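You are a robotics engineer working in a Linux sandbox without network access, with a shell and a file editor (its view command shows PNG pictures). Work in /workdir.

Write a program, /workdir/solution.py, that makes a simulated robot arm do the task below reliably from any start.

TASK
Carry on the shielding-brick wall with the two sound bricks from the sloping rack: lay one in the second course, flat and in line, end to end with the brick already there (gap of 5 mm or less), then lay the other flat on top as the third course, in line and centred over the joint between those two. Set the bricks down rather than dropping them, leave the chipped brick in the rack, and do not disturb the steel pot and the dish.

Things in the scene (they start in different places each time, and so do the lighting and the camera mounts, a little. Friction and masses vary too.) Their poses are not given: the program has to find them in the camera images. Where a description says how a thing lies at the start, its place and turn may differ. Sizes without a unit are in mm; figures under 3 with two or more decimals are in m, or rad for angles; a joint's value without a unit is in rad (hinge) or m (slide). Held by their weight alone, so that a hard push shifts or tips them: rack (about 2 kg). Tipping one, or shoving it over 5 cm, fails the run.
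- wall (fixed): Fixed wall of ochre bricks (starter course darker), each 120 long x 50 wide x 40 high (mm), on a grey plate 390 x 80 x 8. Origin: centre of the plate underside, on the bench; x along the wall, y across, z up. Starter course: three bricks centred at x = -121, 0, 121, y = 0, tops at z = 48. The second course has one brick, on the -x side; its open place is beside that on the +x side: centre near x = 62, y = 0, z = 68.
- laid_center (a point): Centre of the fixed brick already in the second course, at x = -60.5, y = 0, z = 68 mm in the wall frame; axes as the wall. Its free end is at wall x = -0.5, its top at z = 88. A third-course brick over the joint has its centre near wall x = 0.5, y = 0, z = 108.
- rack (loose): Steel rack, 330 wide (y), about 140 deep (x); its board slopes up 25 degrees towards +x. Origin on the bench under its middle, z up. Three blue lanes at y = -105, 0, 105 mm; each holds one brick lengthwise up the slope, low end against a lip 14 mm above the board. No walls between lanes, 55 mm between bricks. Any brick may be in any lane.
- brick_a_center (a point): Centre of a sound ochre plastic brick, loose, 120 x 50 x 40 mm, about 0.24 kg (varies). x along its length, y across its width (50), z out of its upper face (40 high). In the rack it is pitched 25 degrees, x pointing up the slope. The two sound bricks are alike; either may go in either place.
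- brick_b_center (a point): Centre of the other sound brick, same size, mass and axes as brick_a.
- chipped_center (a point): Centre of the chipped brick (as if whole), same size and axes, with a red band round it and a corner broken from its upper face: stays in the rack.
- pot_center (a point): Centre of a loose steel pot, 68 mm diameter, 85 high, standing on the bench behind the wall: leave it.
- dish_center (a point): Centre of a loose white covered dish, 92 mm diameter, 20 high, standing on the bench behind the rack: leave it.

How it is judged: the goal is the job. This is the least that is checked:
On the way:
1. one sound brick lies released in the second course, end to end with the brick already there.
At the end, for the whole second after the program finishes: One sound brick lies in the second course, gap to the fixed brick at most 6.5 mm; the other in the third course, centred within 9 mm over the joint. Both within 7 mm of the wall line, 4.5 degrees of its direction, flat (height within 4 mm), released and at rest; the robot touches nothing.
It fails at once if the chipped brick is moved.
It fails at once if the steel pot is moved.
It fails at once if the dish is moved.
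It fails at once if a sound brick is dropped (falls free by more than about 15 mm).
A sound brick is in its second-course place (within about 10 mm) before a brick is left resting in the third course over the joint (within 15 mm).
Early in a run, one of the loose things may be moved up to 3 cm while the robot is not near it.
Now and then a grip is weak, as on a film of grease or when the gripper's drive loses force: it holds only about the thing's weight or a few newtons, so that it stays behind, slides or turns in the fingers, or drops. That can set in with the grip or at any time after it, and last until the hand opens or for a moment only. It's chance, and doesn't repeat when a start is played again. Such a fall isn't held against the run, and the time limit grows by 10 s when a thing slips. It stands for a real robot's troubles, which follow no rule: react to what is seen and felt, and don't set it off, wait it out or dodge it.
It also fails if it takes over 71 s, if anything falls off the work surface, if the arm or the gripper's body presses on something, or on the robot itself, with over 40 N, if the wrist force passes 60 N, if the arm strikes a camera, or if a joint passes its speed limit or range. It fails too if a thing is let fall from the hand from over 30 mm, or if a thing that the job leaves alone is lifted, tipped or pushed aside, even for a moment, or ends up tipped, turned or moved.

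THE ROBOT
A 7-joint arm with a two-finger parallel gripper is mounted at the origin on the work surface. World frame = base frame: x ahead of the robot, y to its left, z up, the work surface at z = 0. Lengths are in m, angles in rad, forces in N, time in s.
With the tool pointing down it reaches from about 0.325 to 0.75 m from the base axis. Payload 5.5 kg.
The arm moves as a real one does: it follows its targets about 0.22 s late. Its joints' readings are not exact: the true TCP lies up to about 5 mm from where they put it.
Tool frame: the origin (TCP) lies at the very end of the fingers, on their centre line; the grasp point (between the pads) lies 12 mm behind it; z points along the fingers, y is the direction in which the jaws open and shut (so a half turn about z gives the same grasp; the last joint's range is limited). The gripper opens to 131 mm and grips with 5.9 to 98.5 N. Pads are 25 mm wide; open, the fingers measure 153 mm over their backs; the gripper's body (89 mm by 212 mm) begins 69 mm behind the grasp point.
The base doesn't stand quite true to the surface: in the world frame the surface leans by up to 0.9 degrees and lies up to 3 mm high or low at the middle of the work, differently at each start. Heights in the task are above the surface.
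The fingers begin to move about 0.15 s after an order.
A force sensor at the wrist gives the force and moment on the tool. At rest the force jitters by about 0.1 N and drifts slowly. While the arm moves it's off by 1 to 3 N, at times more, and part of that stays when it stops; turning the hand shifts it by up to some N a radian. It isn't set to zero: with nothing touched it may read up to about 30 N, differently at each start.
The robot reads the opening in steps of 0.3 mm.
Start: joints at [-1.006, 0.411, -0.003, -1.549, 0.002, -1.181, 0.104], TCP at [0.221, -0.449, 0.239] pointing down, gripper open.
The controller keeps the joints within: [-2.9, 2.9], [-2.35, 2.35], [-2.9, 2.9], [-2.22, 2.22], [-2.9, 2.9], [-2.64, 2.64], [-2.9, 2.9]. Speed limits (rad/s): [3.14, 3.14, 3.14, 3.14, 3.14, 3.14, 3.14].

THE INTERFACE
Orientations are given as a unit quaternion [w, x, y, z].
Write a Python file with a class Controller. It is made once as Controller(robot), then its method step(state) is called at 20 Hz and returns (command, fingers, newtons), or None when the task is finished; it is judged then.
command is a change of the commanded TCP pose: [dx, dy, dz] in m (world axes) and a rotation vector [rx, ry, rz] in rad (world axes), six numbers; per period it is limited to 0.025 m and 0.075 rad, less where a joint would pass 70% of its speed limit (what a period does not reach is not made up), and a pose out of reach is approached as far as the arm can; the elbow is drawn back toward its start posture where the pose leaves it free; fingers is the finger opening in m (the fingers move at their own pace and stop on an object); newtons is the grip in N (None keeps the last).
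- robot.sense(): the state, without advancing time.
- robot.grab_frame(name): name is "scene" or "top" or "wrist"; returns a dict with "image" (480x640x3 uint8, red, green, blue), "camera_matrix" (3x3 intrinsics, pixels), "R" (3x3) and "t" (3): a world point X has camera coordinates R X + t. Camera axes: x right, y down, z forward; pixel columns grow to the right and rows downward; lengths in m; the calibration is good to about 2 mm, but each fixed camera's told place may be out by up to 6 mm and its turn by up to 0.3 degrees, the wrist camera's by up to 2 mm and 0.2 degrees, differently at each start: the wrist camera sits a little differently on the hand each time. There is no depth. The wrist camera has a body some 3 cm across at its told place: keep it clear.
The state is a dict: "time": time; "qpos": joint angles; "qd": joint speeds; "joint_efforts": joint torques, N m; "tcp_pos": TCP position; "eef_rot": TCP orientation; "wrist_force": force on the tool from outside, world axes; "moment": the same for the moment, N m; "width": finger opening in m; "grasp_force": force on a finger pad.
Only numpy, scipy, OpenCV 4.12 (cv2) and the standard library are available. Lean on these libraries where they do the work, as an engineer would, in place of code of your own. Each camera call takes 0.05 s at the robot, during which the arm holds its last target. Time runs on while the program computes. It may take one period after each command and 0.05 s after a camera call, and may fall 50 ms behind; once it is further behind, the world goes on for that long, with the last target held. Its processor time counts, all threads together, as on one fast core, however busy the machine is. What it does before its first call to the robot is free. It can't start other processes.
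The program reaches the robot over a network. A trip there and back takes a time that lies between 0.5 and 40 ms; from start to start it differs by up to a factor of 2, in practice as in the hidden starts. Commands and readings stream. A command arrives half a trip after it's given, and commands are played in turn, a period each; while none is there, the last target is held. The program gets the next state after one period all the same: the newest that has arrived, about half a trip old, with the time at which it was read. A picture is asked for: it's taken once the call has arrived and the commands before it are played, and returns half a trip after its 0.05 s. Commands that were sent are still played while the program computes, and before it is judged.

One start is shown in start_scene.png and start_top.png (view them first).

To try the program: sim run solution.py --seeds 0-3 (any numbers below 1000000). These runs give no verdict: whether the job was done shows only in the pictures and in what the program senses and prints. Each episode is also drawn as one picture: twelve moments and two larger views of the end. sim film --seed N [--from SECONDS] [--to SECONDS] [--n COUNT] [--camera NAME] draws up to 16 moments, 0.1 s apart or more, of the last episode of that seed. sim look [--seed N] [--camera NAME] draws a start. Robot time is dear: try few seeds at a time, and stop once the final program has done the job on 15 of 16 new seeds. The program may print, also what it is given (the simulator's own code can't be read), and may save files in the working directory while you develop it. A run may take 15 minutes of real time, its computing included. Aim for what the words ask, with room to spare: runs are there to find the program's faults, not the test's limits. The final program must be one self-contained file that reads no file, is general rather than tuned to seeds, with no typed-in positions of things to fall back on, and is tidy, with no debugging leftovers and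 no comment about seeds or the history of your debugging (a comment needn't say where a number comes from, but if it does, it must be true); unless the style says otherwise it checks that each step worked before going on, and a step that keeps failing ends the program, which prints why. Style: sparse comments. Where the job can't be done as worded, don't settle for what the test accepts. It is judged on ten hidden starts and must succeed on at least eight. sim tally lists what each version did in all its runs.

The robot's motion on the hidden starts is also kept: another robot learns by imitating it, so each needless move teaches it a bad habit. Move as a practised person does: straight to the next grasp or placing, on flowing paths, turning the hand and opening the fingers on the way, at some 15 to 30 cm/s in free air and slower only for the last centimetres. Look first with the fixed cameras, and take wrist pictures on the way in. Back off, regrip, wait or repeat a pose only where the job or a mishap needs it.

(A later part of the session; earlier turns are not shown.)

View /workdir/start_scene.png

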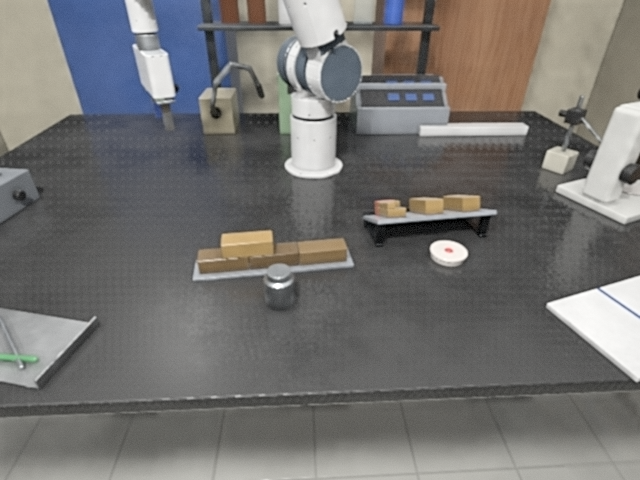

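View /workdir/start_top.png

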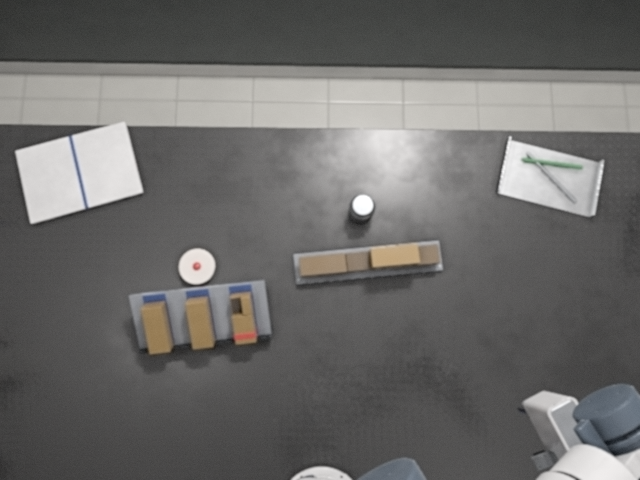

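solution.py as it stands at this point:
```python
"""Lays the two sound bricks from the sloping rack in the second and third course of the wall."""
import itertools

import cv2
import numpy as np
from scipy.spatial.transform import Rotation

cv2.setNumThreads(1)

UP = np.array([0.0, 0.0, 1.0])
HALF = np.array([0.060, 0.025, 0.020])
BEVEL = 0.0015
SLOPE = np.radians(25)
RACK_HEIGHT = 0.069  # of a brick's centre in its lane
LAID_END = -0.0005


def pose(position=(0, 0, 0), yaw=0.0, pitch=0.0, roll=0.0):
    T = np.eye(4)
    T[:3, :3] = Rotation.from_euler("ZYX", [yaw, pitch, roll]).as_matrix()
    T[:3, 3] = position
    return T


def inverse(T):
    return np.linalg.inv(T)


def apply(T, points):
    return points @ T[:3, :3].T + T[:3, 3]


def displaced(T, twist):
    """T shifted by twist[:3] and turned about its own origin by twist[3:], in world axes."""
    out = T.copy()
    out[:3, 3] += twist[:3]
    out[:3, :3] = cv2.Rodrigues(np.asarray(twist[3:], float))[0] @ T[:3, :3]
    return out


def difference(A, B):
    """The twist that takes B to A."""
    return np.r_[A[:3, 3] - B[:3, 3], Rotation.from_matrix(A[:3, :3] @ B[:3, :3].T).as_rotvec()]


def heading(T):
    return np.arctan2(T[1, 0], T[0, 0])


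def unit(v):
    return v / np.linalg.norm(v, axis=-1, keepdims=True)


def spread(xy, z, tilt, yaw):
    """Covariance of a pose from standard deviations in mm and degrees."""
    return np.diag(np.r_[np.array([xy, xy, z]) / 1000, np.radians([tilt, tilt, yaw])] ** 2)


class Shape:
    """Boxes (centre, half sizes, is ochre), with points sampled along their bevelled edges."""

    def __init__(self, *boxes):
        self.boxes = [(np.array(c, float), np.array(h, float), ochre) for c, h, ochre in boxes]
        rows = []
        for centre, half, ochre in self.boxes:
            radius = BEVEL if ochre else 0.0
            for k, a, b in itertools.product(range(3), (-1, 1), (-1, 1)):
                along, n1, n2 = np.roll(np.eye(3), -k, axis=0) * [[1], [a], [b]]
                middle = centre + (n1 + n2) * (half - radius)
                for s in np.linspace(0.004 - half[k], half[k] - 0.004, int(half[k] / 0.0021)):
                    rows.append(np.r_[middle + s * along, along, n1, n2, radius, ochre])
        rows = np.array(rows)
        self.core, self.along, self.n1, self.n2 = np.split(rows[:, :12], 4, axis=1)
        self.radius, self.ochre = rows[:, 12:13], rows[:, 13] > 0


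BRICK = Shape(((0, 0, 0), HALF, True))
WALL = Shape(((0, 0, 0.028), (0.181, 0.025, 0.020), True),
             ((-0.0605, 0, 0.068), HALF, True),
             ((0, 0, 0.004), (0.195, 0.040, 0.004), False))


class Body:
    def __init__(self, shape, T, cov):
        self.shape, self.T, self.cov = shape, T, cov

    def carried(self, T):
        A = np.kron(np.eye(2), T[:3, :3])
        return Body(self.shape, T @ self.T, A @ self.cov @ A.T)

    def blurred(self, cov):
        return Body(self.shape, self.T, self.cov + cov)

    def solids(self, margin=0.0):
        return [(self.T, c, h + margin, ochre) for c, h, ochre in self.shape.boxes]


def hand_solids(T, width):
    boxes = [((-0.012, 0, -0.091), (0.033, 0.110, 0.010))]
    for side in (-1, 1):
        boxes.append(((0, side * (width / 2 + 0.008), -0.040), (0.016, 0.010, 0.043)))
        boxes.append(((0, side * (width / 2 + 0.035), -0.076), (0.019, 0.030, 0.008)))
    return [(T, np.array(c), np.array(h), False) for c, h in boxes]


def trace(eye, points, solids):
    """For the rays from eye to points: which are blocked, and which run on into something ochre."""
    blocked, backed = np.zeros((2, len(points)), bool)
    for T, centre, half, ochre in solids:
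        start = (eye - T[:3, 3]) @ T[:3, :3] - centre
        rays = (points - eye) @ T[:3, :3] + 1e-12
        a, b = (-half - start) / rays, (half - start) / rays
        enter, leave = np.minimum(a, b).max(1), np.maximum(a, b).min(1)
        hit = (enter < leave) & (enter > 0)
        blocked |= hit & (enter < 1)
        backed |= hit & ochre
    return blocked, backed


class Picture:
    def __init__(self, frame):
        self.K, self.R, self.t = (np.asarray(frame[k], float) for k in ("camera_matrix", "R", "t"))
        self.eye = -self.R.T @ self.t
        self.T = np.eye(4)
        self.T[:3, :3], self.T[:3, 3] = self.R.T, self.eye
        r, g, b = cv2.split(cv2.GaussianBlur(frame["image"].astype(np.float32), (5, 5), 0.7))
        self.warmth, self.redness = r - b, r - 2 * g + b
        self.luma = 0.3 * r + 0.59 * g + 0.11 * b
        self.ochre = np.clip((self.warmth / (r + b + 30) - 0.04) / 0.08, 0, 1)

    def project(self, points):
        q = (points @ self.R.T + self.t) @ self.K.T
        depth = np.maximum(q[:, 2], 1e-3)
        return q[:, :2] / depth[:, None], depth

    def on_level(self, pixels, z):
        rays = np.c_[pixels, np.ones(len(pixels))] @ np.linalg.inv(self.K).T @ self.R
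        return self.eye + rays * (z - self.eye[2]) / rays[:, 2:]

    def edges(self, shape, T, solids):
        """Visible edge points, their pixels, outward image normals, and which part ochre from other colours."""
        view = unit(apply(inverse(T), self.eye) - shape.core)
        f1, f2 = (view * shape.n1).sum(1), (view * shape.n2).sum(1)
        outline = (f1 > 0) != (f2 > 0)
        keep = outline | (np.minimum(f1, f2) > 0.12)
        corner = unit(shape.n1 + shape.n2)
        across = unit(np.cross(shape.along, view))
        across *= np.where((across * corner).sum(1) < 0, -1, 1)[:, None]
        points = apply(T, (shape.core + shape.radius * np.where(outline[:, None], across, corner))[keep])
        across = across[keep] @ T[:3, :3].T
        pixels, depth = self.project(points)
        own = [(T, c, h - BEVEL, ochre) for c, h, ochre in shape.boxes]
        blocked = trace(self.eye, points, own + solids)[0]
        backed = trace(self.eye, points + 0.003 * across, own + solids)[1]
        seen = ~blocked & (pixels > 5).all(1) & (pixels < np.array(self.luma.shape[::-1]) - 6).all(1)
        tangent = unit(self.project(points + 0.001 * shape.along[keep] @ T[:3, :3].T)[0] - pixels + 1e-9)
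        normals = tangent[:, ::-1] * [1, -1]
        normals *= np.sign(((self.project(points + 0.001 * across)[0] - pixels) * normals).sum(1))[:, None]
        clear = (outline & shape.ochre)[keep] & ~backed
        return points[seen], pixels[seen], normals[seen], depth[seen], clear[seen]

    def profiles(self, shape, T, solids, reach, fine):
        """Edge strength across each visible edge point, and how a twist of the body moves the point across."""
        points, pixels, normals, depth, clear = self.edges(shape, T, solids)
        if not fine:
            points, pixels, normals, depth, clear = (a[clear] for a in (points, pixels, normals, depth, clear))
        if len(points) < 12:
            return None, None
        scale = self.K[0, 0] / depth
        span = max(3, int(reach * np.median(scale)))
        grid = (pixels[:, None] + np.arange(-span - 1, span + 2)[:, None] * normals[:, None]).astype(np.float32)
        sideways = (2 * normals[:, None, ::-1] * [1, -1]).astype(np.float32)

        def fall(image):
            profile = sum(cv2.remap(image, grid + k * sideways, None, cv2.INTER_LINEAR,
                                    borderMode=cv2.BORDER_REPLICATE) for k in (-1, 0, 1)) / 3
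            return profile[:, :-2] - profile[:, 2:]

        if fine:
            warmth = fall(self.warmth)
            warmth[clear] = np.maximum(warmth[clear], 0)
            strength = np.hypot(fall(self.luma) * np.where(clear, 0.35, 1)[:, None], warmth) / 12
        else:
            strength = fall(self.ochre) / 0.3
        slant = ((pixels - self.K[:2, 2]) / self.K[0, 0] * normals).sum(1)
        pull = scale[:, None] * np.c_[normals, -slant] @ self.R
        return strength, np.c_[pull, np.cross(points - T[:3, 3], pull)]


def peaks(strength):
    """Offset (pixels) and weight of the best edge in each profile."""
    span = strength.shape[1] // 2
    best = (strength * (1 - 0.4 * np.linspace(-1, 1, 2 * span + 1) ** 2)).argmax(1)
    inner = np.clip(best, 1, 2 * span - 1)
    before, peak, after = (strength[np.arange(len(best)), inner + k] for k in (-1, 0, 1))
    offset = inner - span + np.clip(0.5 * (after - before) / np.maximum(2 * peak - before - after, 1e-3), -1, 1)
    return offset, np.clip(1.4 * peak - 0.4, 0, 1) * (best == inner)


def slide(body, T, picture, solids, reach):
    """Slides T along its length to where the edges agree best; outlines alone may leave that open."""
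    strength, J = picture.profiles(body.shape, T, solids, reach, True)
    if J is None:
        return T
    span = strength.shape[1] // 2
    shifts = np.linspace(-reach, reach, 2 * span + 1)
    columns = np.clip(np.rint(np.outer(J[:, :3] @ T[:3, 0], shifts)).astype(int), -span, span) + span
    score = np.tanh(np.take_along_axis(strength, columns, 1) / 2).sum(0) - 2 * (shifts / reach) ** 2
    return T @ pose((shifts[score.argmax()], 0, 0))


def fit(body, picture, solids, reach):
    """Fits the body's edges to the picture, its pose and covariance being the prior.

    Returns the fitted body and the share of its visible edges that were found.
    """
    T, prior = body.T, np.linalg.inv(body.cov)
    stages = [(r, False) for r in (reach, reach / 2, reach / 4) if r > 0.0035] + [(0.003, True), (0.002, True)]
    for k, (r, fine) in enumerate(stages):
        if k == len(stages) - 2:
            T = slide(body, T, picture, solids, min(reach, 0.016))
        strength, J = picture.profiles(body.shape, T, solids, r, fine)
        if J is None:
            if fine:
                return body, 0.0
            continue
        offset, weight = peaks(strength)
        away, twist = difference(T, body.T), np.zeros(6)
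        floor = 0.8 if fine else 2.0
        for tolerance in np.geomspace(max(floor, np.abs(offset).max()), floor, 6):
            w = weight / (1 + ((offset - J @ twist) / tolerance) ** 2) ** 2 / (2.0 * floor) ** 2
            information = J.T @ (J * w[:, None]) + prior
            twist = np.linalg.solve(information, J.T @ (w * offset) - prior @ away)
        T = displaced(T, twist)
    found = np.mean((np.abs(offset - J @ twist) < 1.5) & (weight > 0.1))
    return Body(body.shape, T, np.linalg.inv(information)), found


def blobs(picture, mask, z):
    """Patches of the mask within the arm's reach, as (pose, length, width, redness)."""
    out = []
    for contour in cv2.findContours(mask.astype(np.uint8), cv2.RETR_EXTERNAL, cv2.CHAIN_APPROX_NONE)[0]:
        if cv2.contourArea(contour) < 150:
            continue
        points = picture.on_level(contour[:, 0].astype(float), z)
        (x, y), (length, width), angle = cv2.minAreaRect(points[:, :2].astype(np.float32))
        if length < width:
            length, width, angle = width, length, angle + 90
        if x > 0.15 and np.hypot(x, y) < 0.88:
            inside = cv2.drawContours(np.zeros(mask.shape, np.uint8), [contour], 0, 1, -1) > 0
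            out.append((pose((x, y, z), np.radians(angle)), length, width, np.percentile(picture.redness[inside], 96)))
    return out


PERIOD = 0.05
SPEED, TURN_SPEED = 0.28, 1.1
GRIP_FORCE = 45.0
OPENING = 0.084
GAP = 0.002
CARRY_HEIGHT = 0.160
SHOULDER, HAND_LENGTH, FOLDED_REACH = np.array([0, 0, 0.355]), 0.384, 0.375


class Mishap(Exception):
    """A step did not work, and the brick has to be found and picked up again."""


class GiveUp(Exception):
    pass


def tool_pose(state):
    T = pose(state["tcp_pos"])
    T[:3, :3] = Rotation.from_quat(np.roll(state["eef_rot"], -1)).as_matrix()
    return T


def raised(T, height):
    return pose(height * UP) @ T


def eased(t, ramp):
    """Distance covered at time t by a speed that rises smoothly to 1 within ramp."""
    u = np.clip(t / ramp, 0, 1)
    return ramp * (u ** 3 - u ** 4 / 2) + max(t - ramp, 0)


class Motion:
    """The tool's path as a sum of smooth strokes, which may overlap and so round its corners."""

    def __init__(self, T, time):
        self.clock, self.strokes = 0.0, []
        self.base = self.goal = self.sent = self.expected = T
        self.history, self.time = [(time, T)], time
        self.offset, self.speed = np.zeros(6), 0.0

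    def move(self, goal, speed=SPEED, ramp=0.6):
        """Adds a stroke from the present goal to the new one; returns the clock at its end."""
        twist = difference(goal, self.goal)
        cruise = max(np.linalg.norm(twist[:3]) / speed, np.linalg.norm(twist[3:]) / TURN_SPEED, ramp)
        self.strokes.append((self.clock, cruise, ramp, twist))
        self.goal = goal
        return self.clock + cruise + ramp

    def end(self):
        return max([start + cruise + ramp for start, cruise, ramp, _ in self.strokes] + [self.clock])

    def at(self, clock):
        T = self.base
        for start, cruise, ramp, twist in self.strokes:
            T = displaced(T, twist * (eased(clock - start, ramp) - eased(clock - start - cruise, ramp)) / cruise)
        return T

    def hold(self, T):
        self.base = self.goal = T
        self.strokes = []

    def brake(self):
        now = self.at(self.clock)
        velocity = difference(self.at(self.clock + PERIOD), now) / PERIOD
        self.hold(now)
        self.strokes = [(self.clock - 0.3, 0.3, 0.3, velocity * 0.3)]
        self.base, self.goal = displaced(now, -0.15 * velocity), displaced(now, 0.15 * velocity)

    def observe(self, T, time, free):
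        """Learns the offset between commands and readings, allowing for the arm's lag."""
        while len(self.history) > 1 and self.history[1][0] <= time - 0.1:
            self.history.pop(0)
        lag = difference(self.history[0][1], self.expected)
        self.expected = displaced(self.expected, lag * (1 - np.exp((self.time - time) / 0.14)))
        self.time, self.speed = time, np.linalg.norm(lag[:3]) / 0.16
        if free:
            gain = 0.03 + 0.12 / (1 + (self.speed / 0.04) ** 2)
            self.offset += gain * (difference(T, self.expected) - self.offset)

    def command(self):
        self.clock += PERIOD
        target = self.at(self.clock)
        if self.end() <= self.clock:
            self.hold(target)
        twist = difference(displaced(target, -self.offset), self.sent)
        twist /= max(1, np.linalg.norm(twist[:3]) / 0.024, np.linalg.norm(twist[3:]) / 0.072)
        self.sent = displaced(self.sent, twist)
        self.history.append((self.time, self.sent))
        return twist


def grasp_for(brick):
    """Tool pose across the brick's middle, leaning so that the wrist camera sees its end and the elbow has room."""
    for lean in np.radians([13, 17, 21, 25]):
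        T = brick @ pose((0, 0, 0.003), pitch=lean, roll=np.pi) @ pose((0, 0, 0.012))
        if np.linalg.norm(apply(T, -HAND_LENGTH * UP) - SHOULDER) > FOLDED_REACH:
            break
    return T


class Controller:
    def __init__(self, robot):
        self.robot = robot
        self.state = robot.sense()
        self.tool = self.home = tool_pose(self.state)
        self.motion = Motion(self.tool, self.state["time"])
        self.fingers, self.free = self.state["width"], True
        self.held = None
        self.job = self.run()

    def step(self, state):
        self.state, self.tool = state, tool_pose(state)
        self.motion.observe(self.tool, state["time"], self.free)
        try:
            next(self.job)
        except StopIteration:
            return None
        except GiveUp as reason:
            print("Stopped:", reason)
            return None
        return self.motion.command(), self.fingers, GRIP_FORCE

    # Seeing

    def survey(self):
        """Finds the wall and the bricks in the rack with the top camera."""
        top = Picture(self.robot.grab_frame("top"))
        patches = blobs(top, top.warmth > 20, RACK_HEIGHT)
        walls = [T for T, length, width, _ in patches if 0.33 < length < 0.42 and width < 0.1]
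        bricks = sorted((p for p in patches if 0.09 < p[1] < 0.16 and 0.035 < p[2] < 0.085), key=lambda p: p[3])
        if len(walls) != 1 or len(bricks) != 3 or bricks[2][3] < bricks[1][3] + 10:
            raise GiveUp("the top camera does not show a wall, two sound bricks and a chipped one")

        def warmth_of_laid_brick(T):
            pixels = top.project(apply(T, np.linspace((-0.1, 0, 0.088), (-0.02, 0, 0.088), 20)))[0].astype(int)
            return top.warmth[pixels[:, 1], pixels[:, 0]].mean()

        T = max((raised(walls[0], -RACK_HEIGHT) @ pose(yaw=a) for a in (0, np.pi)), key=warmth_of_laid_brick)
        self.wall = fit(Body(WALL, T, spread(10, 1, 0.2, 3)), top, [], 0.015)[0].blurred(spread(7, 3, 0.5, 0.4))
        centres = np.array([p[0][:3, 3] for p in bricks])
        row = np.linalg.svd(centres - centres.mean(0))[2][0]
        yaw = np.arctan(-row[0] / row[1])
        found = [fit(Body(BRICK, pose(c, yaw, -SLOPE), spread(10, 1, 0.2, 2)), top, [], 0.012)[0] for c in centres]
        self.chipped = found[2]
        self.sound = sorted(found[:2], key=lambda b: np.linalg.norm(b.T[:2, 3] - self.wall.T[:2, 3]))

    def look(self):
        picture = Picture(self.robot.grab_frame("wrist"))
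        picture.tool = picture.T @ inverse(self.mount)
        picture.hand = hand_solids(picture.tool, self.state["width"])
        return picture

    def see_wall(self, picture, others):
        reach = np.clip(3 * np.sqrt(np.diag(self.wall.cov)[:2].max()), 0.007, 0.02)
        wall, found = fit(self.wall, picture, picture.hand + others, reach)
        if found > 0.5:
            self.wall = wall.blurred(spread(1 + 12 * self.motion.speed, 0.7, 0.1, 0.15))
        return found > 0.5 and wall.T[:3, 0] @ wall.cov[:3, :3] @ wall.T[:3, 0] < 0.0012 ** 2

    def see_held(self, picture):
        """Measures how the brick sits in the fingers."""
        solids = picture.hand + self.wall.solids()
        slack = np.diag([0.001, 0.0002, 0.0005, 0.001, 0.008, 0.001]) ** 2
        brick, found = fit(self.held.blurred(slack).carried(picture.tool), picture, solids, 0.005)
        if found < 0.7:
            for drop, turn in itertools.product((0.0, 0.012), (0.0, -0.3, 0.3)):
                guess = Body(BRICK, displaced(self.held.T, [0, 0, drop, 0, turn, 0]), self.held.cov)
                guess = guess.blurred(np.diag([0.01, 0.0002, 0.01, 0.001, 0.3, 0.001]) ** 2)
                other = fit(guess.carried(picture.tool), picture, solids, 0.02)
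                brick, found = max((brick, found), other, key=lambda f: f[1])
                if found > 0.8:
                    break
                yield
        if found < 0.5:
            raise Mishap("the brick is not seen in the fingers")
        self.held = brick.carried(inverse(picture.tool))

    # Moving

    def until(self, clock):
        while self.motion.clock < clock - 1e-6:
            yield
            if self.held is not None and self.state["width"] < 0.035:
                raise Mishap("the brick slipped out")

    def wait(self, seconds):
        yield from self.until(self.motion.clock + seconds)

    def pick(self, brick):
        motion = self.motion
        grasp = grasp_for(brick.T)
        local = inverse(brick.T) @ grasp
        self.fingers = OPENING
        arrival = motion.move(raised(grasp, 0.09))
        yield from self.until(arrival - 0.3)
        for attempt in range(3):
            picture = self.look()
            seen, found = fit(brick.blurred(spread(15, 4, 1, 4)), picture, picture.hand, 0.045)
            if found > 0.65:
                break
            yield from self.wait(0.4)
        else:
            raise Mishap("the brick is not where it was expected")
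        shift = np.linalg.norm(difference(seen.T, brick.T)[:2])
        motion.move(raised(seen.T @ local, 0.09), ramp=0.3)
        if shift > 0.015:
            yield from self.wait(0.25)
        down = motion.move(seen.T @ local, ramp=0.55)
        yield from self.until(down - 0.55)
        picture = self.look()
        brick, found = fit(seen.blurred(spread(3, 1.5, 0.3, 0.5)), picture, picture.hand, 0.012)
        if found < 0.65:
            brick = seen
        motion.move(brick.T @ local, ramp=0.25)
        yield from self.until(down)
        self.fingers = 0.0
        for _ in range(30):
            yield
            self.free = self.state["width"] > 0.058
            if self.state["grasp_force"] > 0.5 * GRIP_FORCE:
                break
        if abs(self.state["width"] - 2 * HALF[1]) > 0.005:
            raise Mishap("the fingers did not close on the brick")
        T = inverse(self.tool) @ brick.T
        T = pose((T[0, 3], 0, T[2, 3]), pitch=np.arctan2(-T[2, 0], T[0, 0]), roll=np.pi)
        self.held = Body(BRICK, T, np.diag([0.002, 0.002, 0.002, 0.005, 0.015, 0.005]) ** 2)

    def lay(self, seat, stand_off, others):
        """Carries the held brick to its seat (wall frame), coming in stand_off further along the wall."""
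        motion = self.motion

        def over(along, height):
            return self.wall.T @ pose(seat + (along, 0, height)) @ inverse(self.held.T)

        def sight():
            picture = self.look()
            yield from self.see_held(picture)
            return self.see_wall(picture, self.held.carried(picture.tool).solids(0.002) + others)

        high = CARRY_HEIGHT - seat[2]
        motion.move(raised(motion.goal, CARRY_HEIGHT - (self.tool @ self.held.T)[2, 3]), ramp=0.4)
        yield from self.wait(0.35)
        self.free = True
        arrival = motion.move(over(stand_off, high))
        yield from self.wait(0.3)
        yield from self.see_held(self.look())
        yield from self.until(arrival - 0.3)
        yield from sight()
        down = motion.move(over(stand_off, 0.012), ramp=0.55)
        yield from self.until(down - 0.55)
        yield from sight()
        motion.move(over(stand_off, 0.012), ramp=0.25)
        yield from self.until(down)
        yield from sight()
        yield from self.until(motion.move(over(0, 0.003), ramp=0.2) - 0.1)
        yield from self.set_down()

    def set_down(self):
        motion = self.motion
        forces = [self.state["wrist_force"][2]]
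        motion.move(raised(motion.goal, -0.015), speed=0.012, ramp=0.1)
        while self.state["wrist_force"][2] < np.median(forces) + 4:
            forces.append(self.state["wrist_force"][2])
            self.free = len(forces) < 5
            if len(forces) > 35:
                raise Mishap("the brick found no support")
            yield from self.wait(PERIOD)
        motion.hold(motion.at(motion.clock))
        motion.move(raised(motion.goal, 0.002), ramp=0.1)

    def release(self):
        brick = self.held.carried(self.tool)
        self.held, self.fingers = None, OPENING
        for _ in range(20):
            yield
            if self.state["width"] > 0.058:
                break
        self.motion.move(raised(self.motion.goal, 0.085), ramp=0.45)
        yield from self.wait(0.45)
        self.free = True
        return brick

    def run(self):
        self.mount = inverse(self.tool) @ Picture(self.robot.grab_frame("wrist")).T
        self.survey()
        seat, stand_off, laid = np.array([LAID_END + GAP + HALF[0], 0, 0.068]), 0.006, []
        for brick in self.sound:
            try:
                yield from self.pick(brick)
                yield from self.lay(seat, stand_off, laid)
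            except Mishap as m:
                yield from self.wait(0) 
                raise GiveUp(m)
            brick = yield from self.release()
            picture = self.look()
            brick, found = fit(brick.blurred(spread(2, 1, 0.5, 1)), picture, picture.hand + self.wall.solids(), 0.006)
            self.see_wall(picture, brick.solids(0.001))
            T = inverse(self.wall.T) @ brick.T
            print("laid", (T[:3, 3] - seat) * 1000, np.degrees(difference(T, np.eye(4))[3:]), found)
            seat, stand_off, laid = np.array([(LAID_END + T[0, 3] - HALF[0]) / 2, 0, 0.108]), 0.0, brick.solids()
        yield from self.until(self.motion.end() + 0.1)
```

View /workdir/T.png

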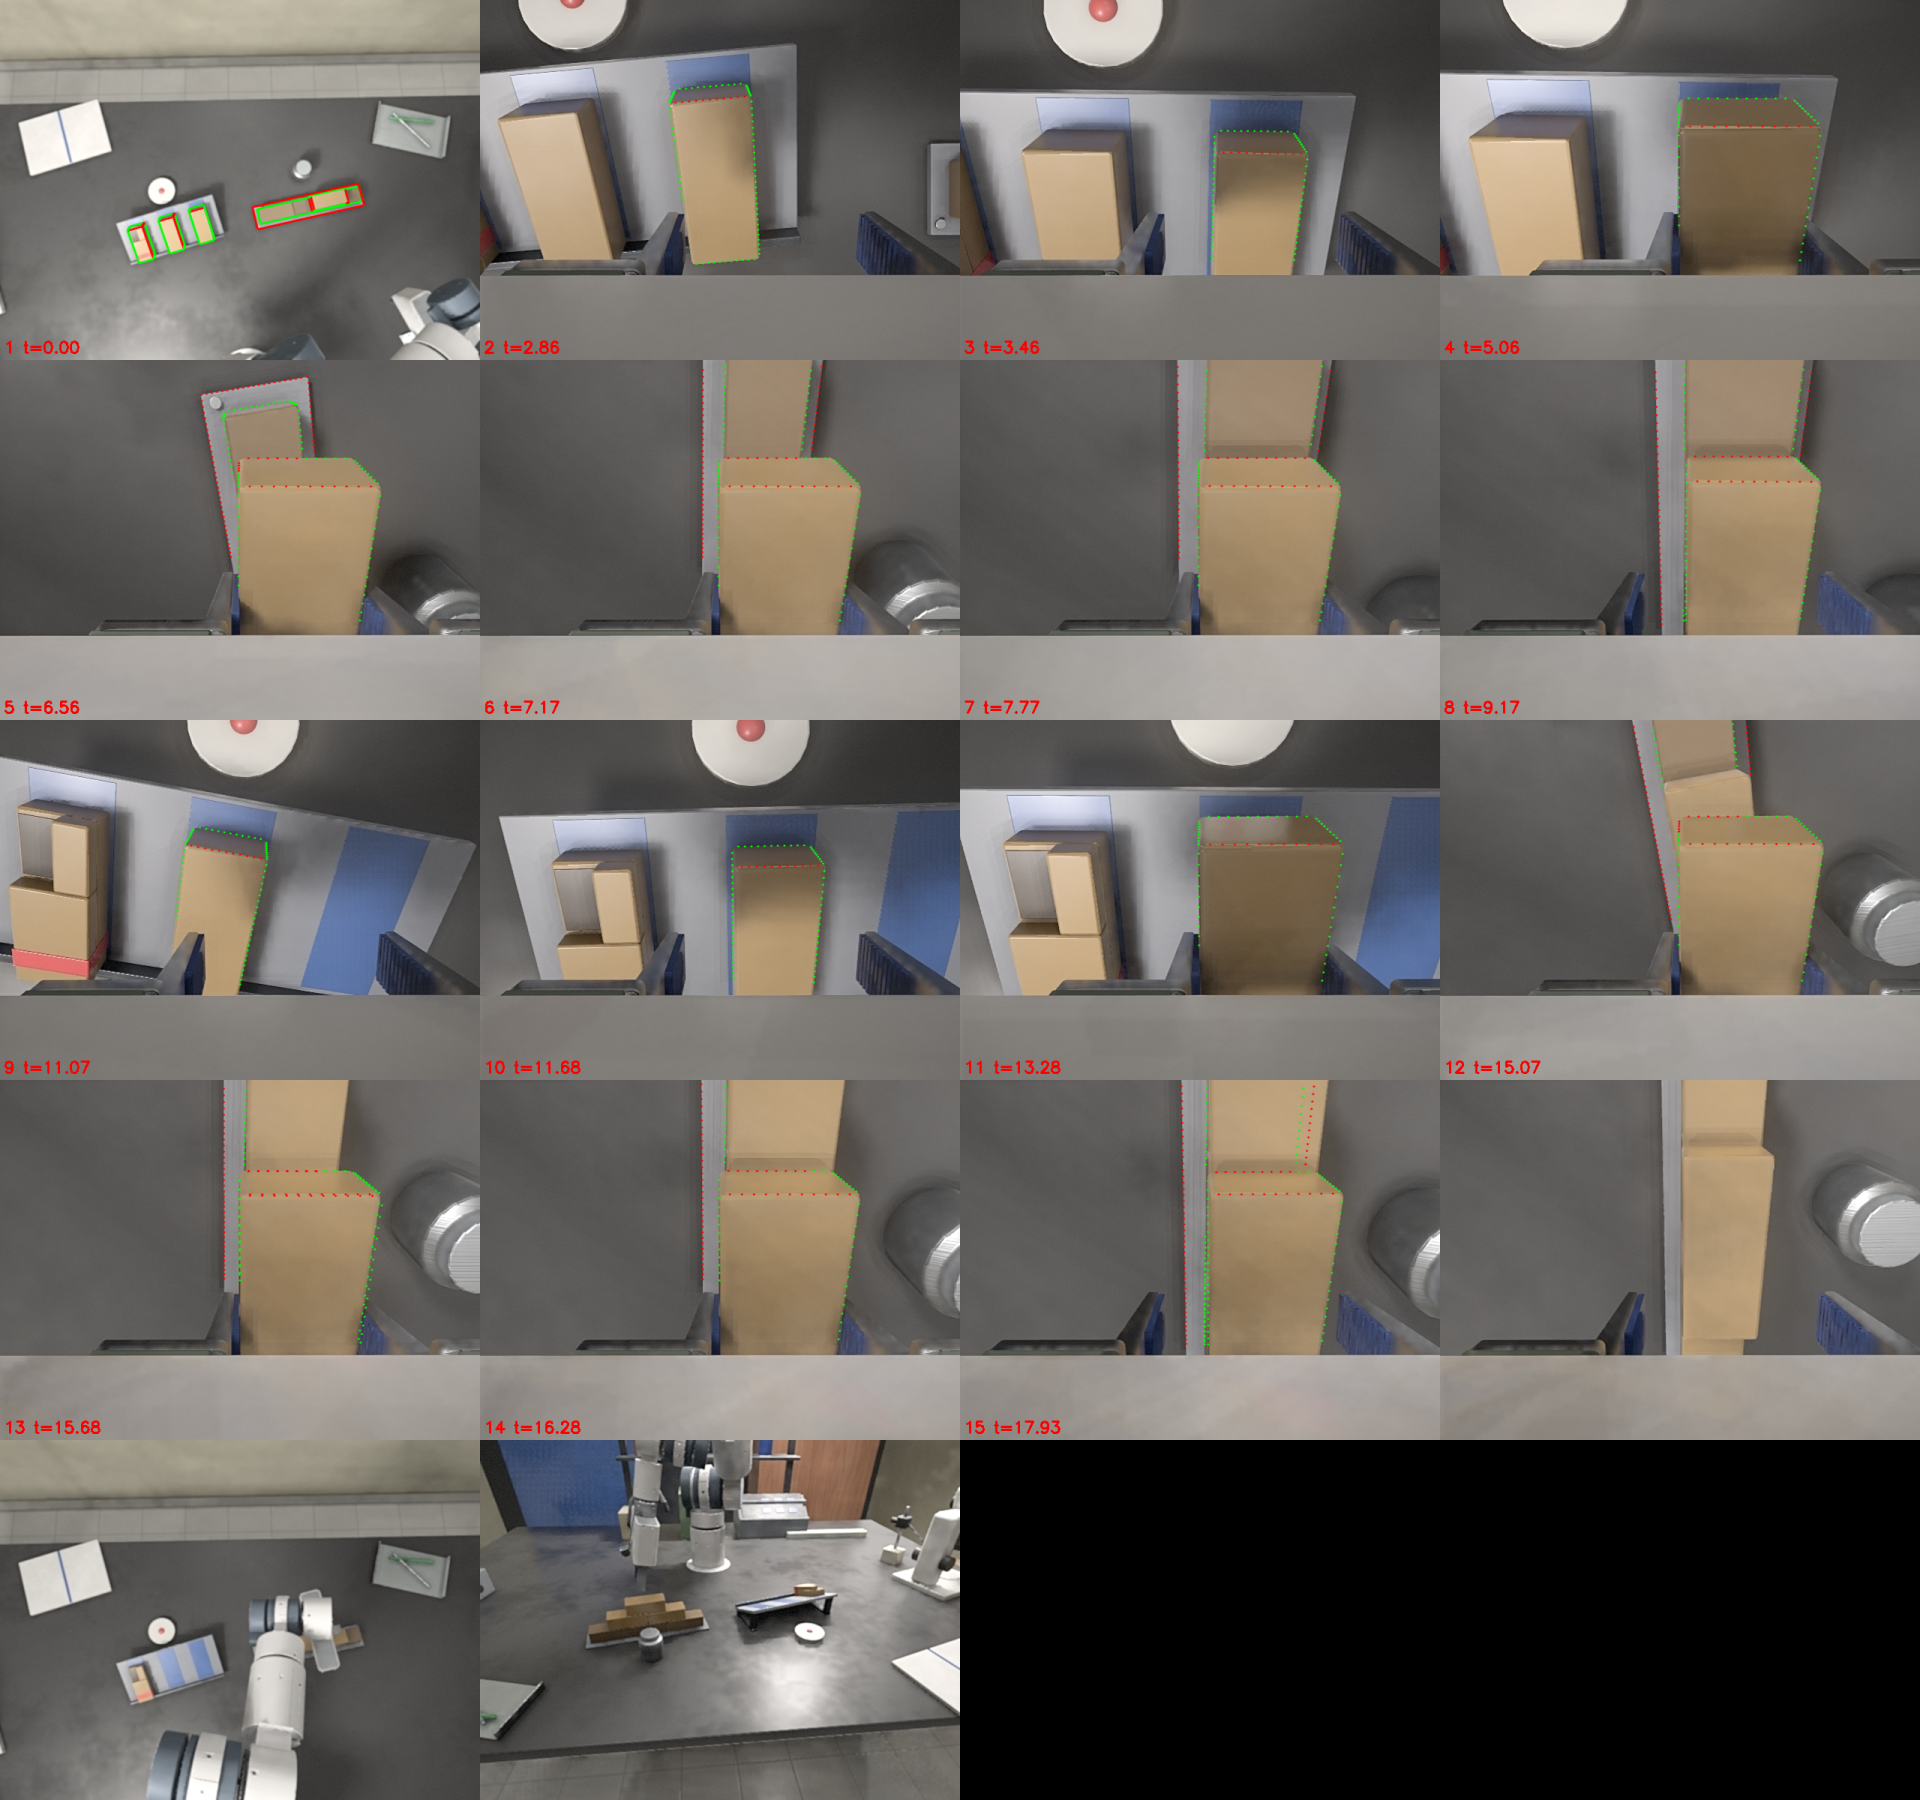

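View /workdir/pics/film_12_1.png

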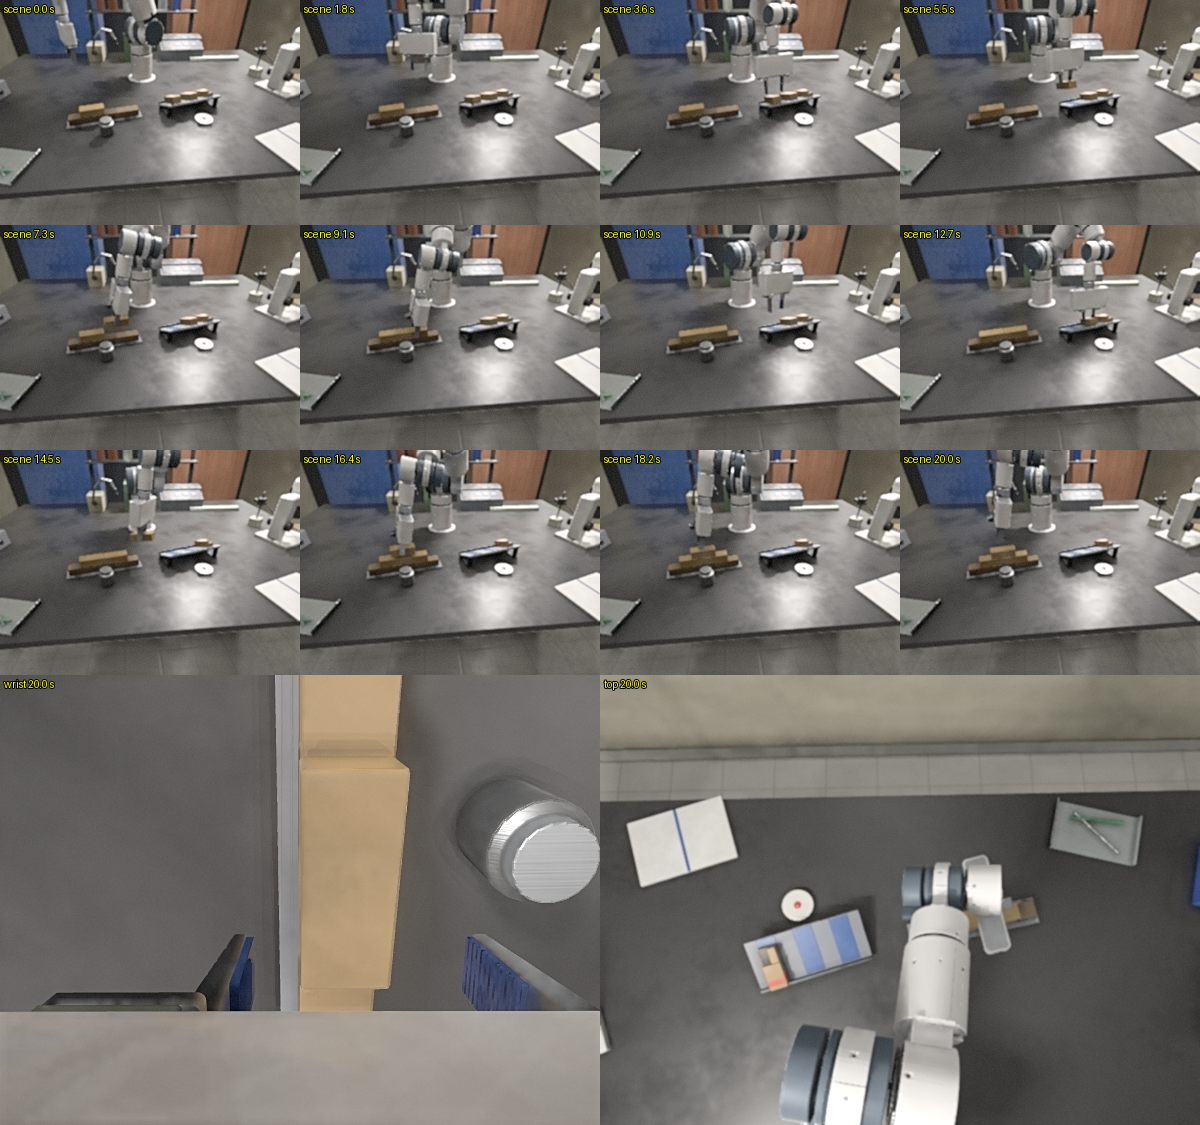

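```bash
cd /workdir; python3 - <<'E'
s=open('ctl.py').read()
s=s.replace("pose(seat + (along, 0, height))","pose(seat + (along, 0, height), np.pi)")
s=s.replace("GRIP_FORCE = 45.0","GRIP_FORCE = 30.0")
s=s.replace("CARRY_HEIGHT = 0.160\n","CARRY_HEIGHT = 0.160\nSTART_TCP = (0.221, -0.449, 0.239)  # as commanded; the first readings sag below it\n")
s=s.replace("""        self.tool = self.home = tool_pose(self.state)
        self.motion = Motion(self.tool,""","""        self.tool = tool_pose(self.state)
        self.home = pose(START_TCP, heading(self.tool), roll=np.pi)
        self.motion = Motion(self.home,""")
s=s.replace("self.history[1][0] <= time - 0.1:","self.history[1][0] <= time - 0.14:")
s=s.replace("gain = 0.03 + 0.12 / (1 + (self.speed / 0.04) ** 2)","gain = 0.1 / (1 + (self.speed / 0.03) ** 2)")
s=s.replace("""        self.clock += PERIOD
        target""","""        catch_up = min(self.paused, PERIOD / 3)
        self.clock, self.paused = self.clock + PERIOD + catch_up, self.paused - catch_up
        target""").replace("self.clock, self.strokes = 0.0, []","self.clock, self.paused, self.strokes = 0.0, 0.0, []")
s=s.replace("""        picture.tool = picture.T""","""        self.motion.paused = PERIOD
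        picture.tool = picture.T""")
s=s.replace("np.degrees(difference(T, np.eye(4))[3:])","np.degrees(difference(T, pose(yaw=np.pi))[3:])")
open('ctl.py','w').write(s)
E
cat vis.py ctl.py > solution.py; cat solution.py hook.py > dev.py; sim run dev.py --seeds 2-7
```

```text
seed 2: ran (20.71 s)
  peaks (forces smoothed over 0.04 s; joint_speed as a share of its limit): {'wrist_N': 13.71, 'joint_speed': 0.34}
  printed:
    laid [-1.17 -1.37  0.56] [-0.12 -0.13 -0.04] 0.9622641509433962
    laid [ 0.29 -0.98  1.21] [ 0.12 -0.06 -0.5 ] 0.8611111111111112
    /workdir/d/r5362.pkl
seed 3: ran (21.99 s)
  peaks (forces smoothed over 0.04 s; joint_speed as a share of its limit): {'wrist_N': 16.16, 'joint_speed': 0.23}
  printed:
    laid [  1.94   0.2  -12.08] [-0.04 -0.07  0.09] 1.0
    laid [ -0.07   0.36 -13.13] [ 0.03 -0.08 -0.02] 0.9661016949152542
    /workdir/d/r5148.pkl
seed 4: ran (20.26 s)
  peaks (forces smoothed over 0.04 s; joint_speed as a share of its limit): {'wrist_N': 16.98, 'joint_speed': 0.45}
  printed:
    laid [-2.58 -0.59  0.11] [-0.11 -0.05  0.  ] 0.9807692307692307
    laid [-0.39 -0.64 -0.02] [ 0.11 -0.17 -0.19] 0.8055555555555556
    /workdir/d/r1578.pkl
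seed 5: ran (20.21 s)
  peaks (forces smoothed over 0.04 s; joint_speed as a share of its limit): {'wrist_N': 16.84, 'joint_speed': 0.23}
  printed:
    laid [-2.31  0.12  0.41] [ 0.02 -0.19  0.24] 0.9259259259259259
    laid [ 0.03  0.28 -0.04] [-0.24 -0.04  0.24] 0.8513513513513513
    /workdir/d/r4303.pkl
seed 6: ran (19.48 s)
  peaks (forces smoothed over 0.04 s; joint_speed as a share of its limit): {'wrist_N': 16.22, 'joint_speed': 0.42}
  printed:
    laid [ 0.18 -1.47  2.46] [ 0.19 -0.18 -0.3 ] 0.9090909090909091
    laid [-0.53 -0.5   1.96] [ 0.1  -0.2   0.07] 0.9154929577464789
    /workdir/d/r4171.pkl
seed 7: ran (18.99 s)
  peaks (forces smoothed over 0.04 s; joint_speed as a share of its limit): {'wrist_N': 14.89, 'joint_speed': 0.25}
  printed:
    laid [-0.66  0.05  0.62] [-0.25 -0.19  0.31] 0.9591836734693877
    laid [-0.1  -0.1  -0.57] [ 0.11 -0.36 -0.  ] 0.8243243243243243
    /workdir/d/r9500.pkl
seed 2 drawn, picture: /workdir/pics/film_18_2.png
seed 3 drawn, picture: /workdir/pics/film_18_3.png
seed 4 drawn, picture: /workdir/pics/film_18_4.png
seed 5 drawn, picture: /workdir/pics/film_18_5.png
seed 6 drawn, picture: /workdir/pics/film_18_6.png
seed 7 drawn, picture: /workdir/pics/film_18_7.png
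6 run
```

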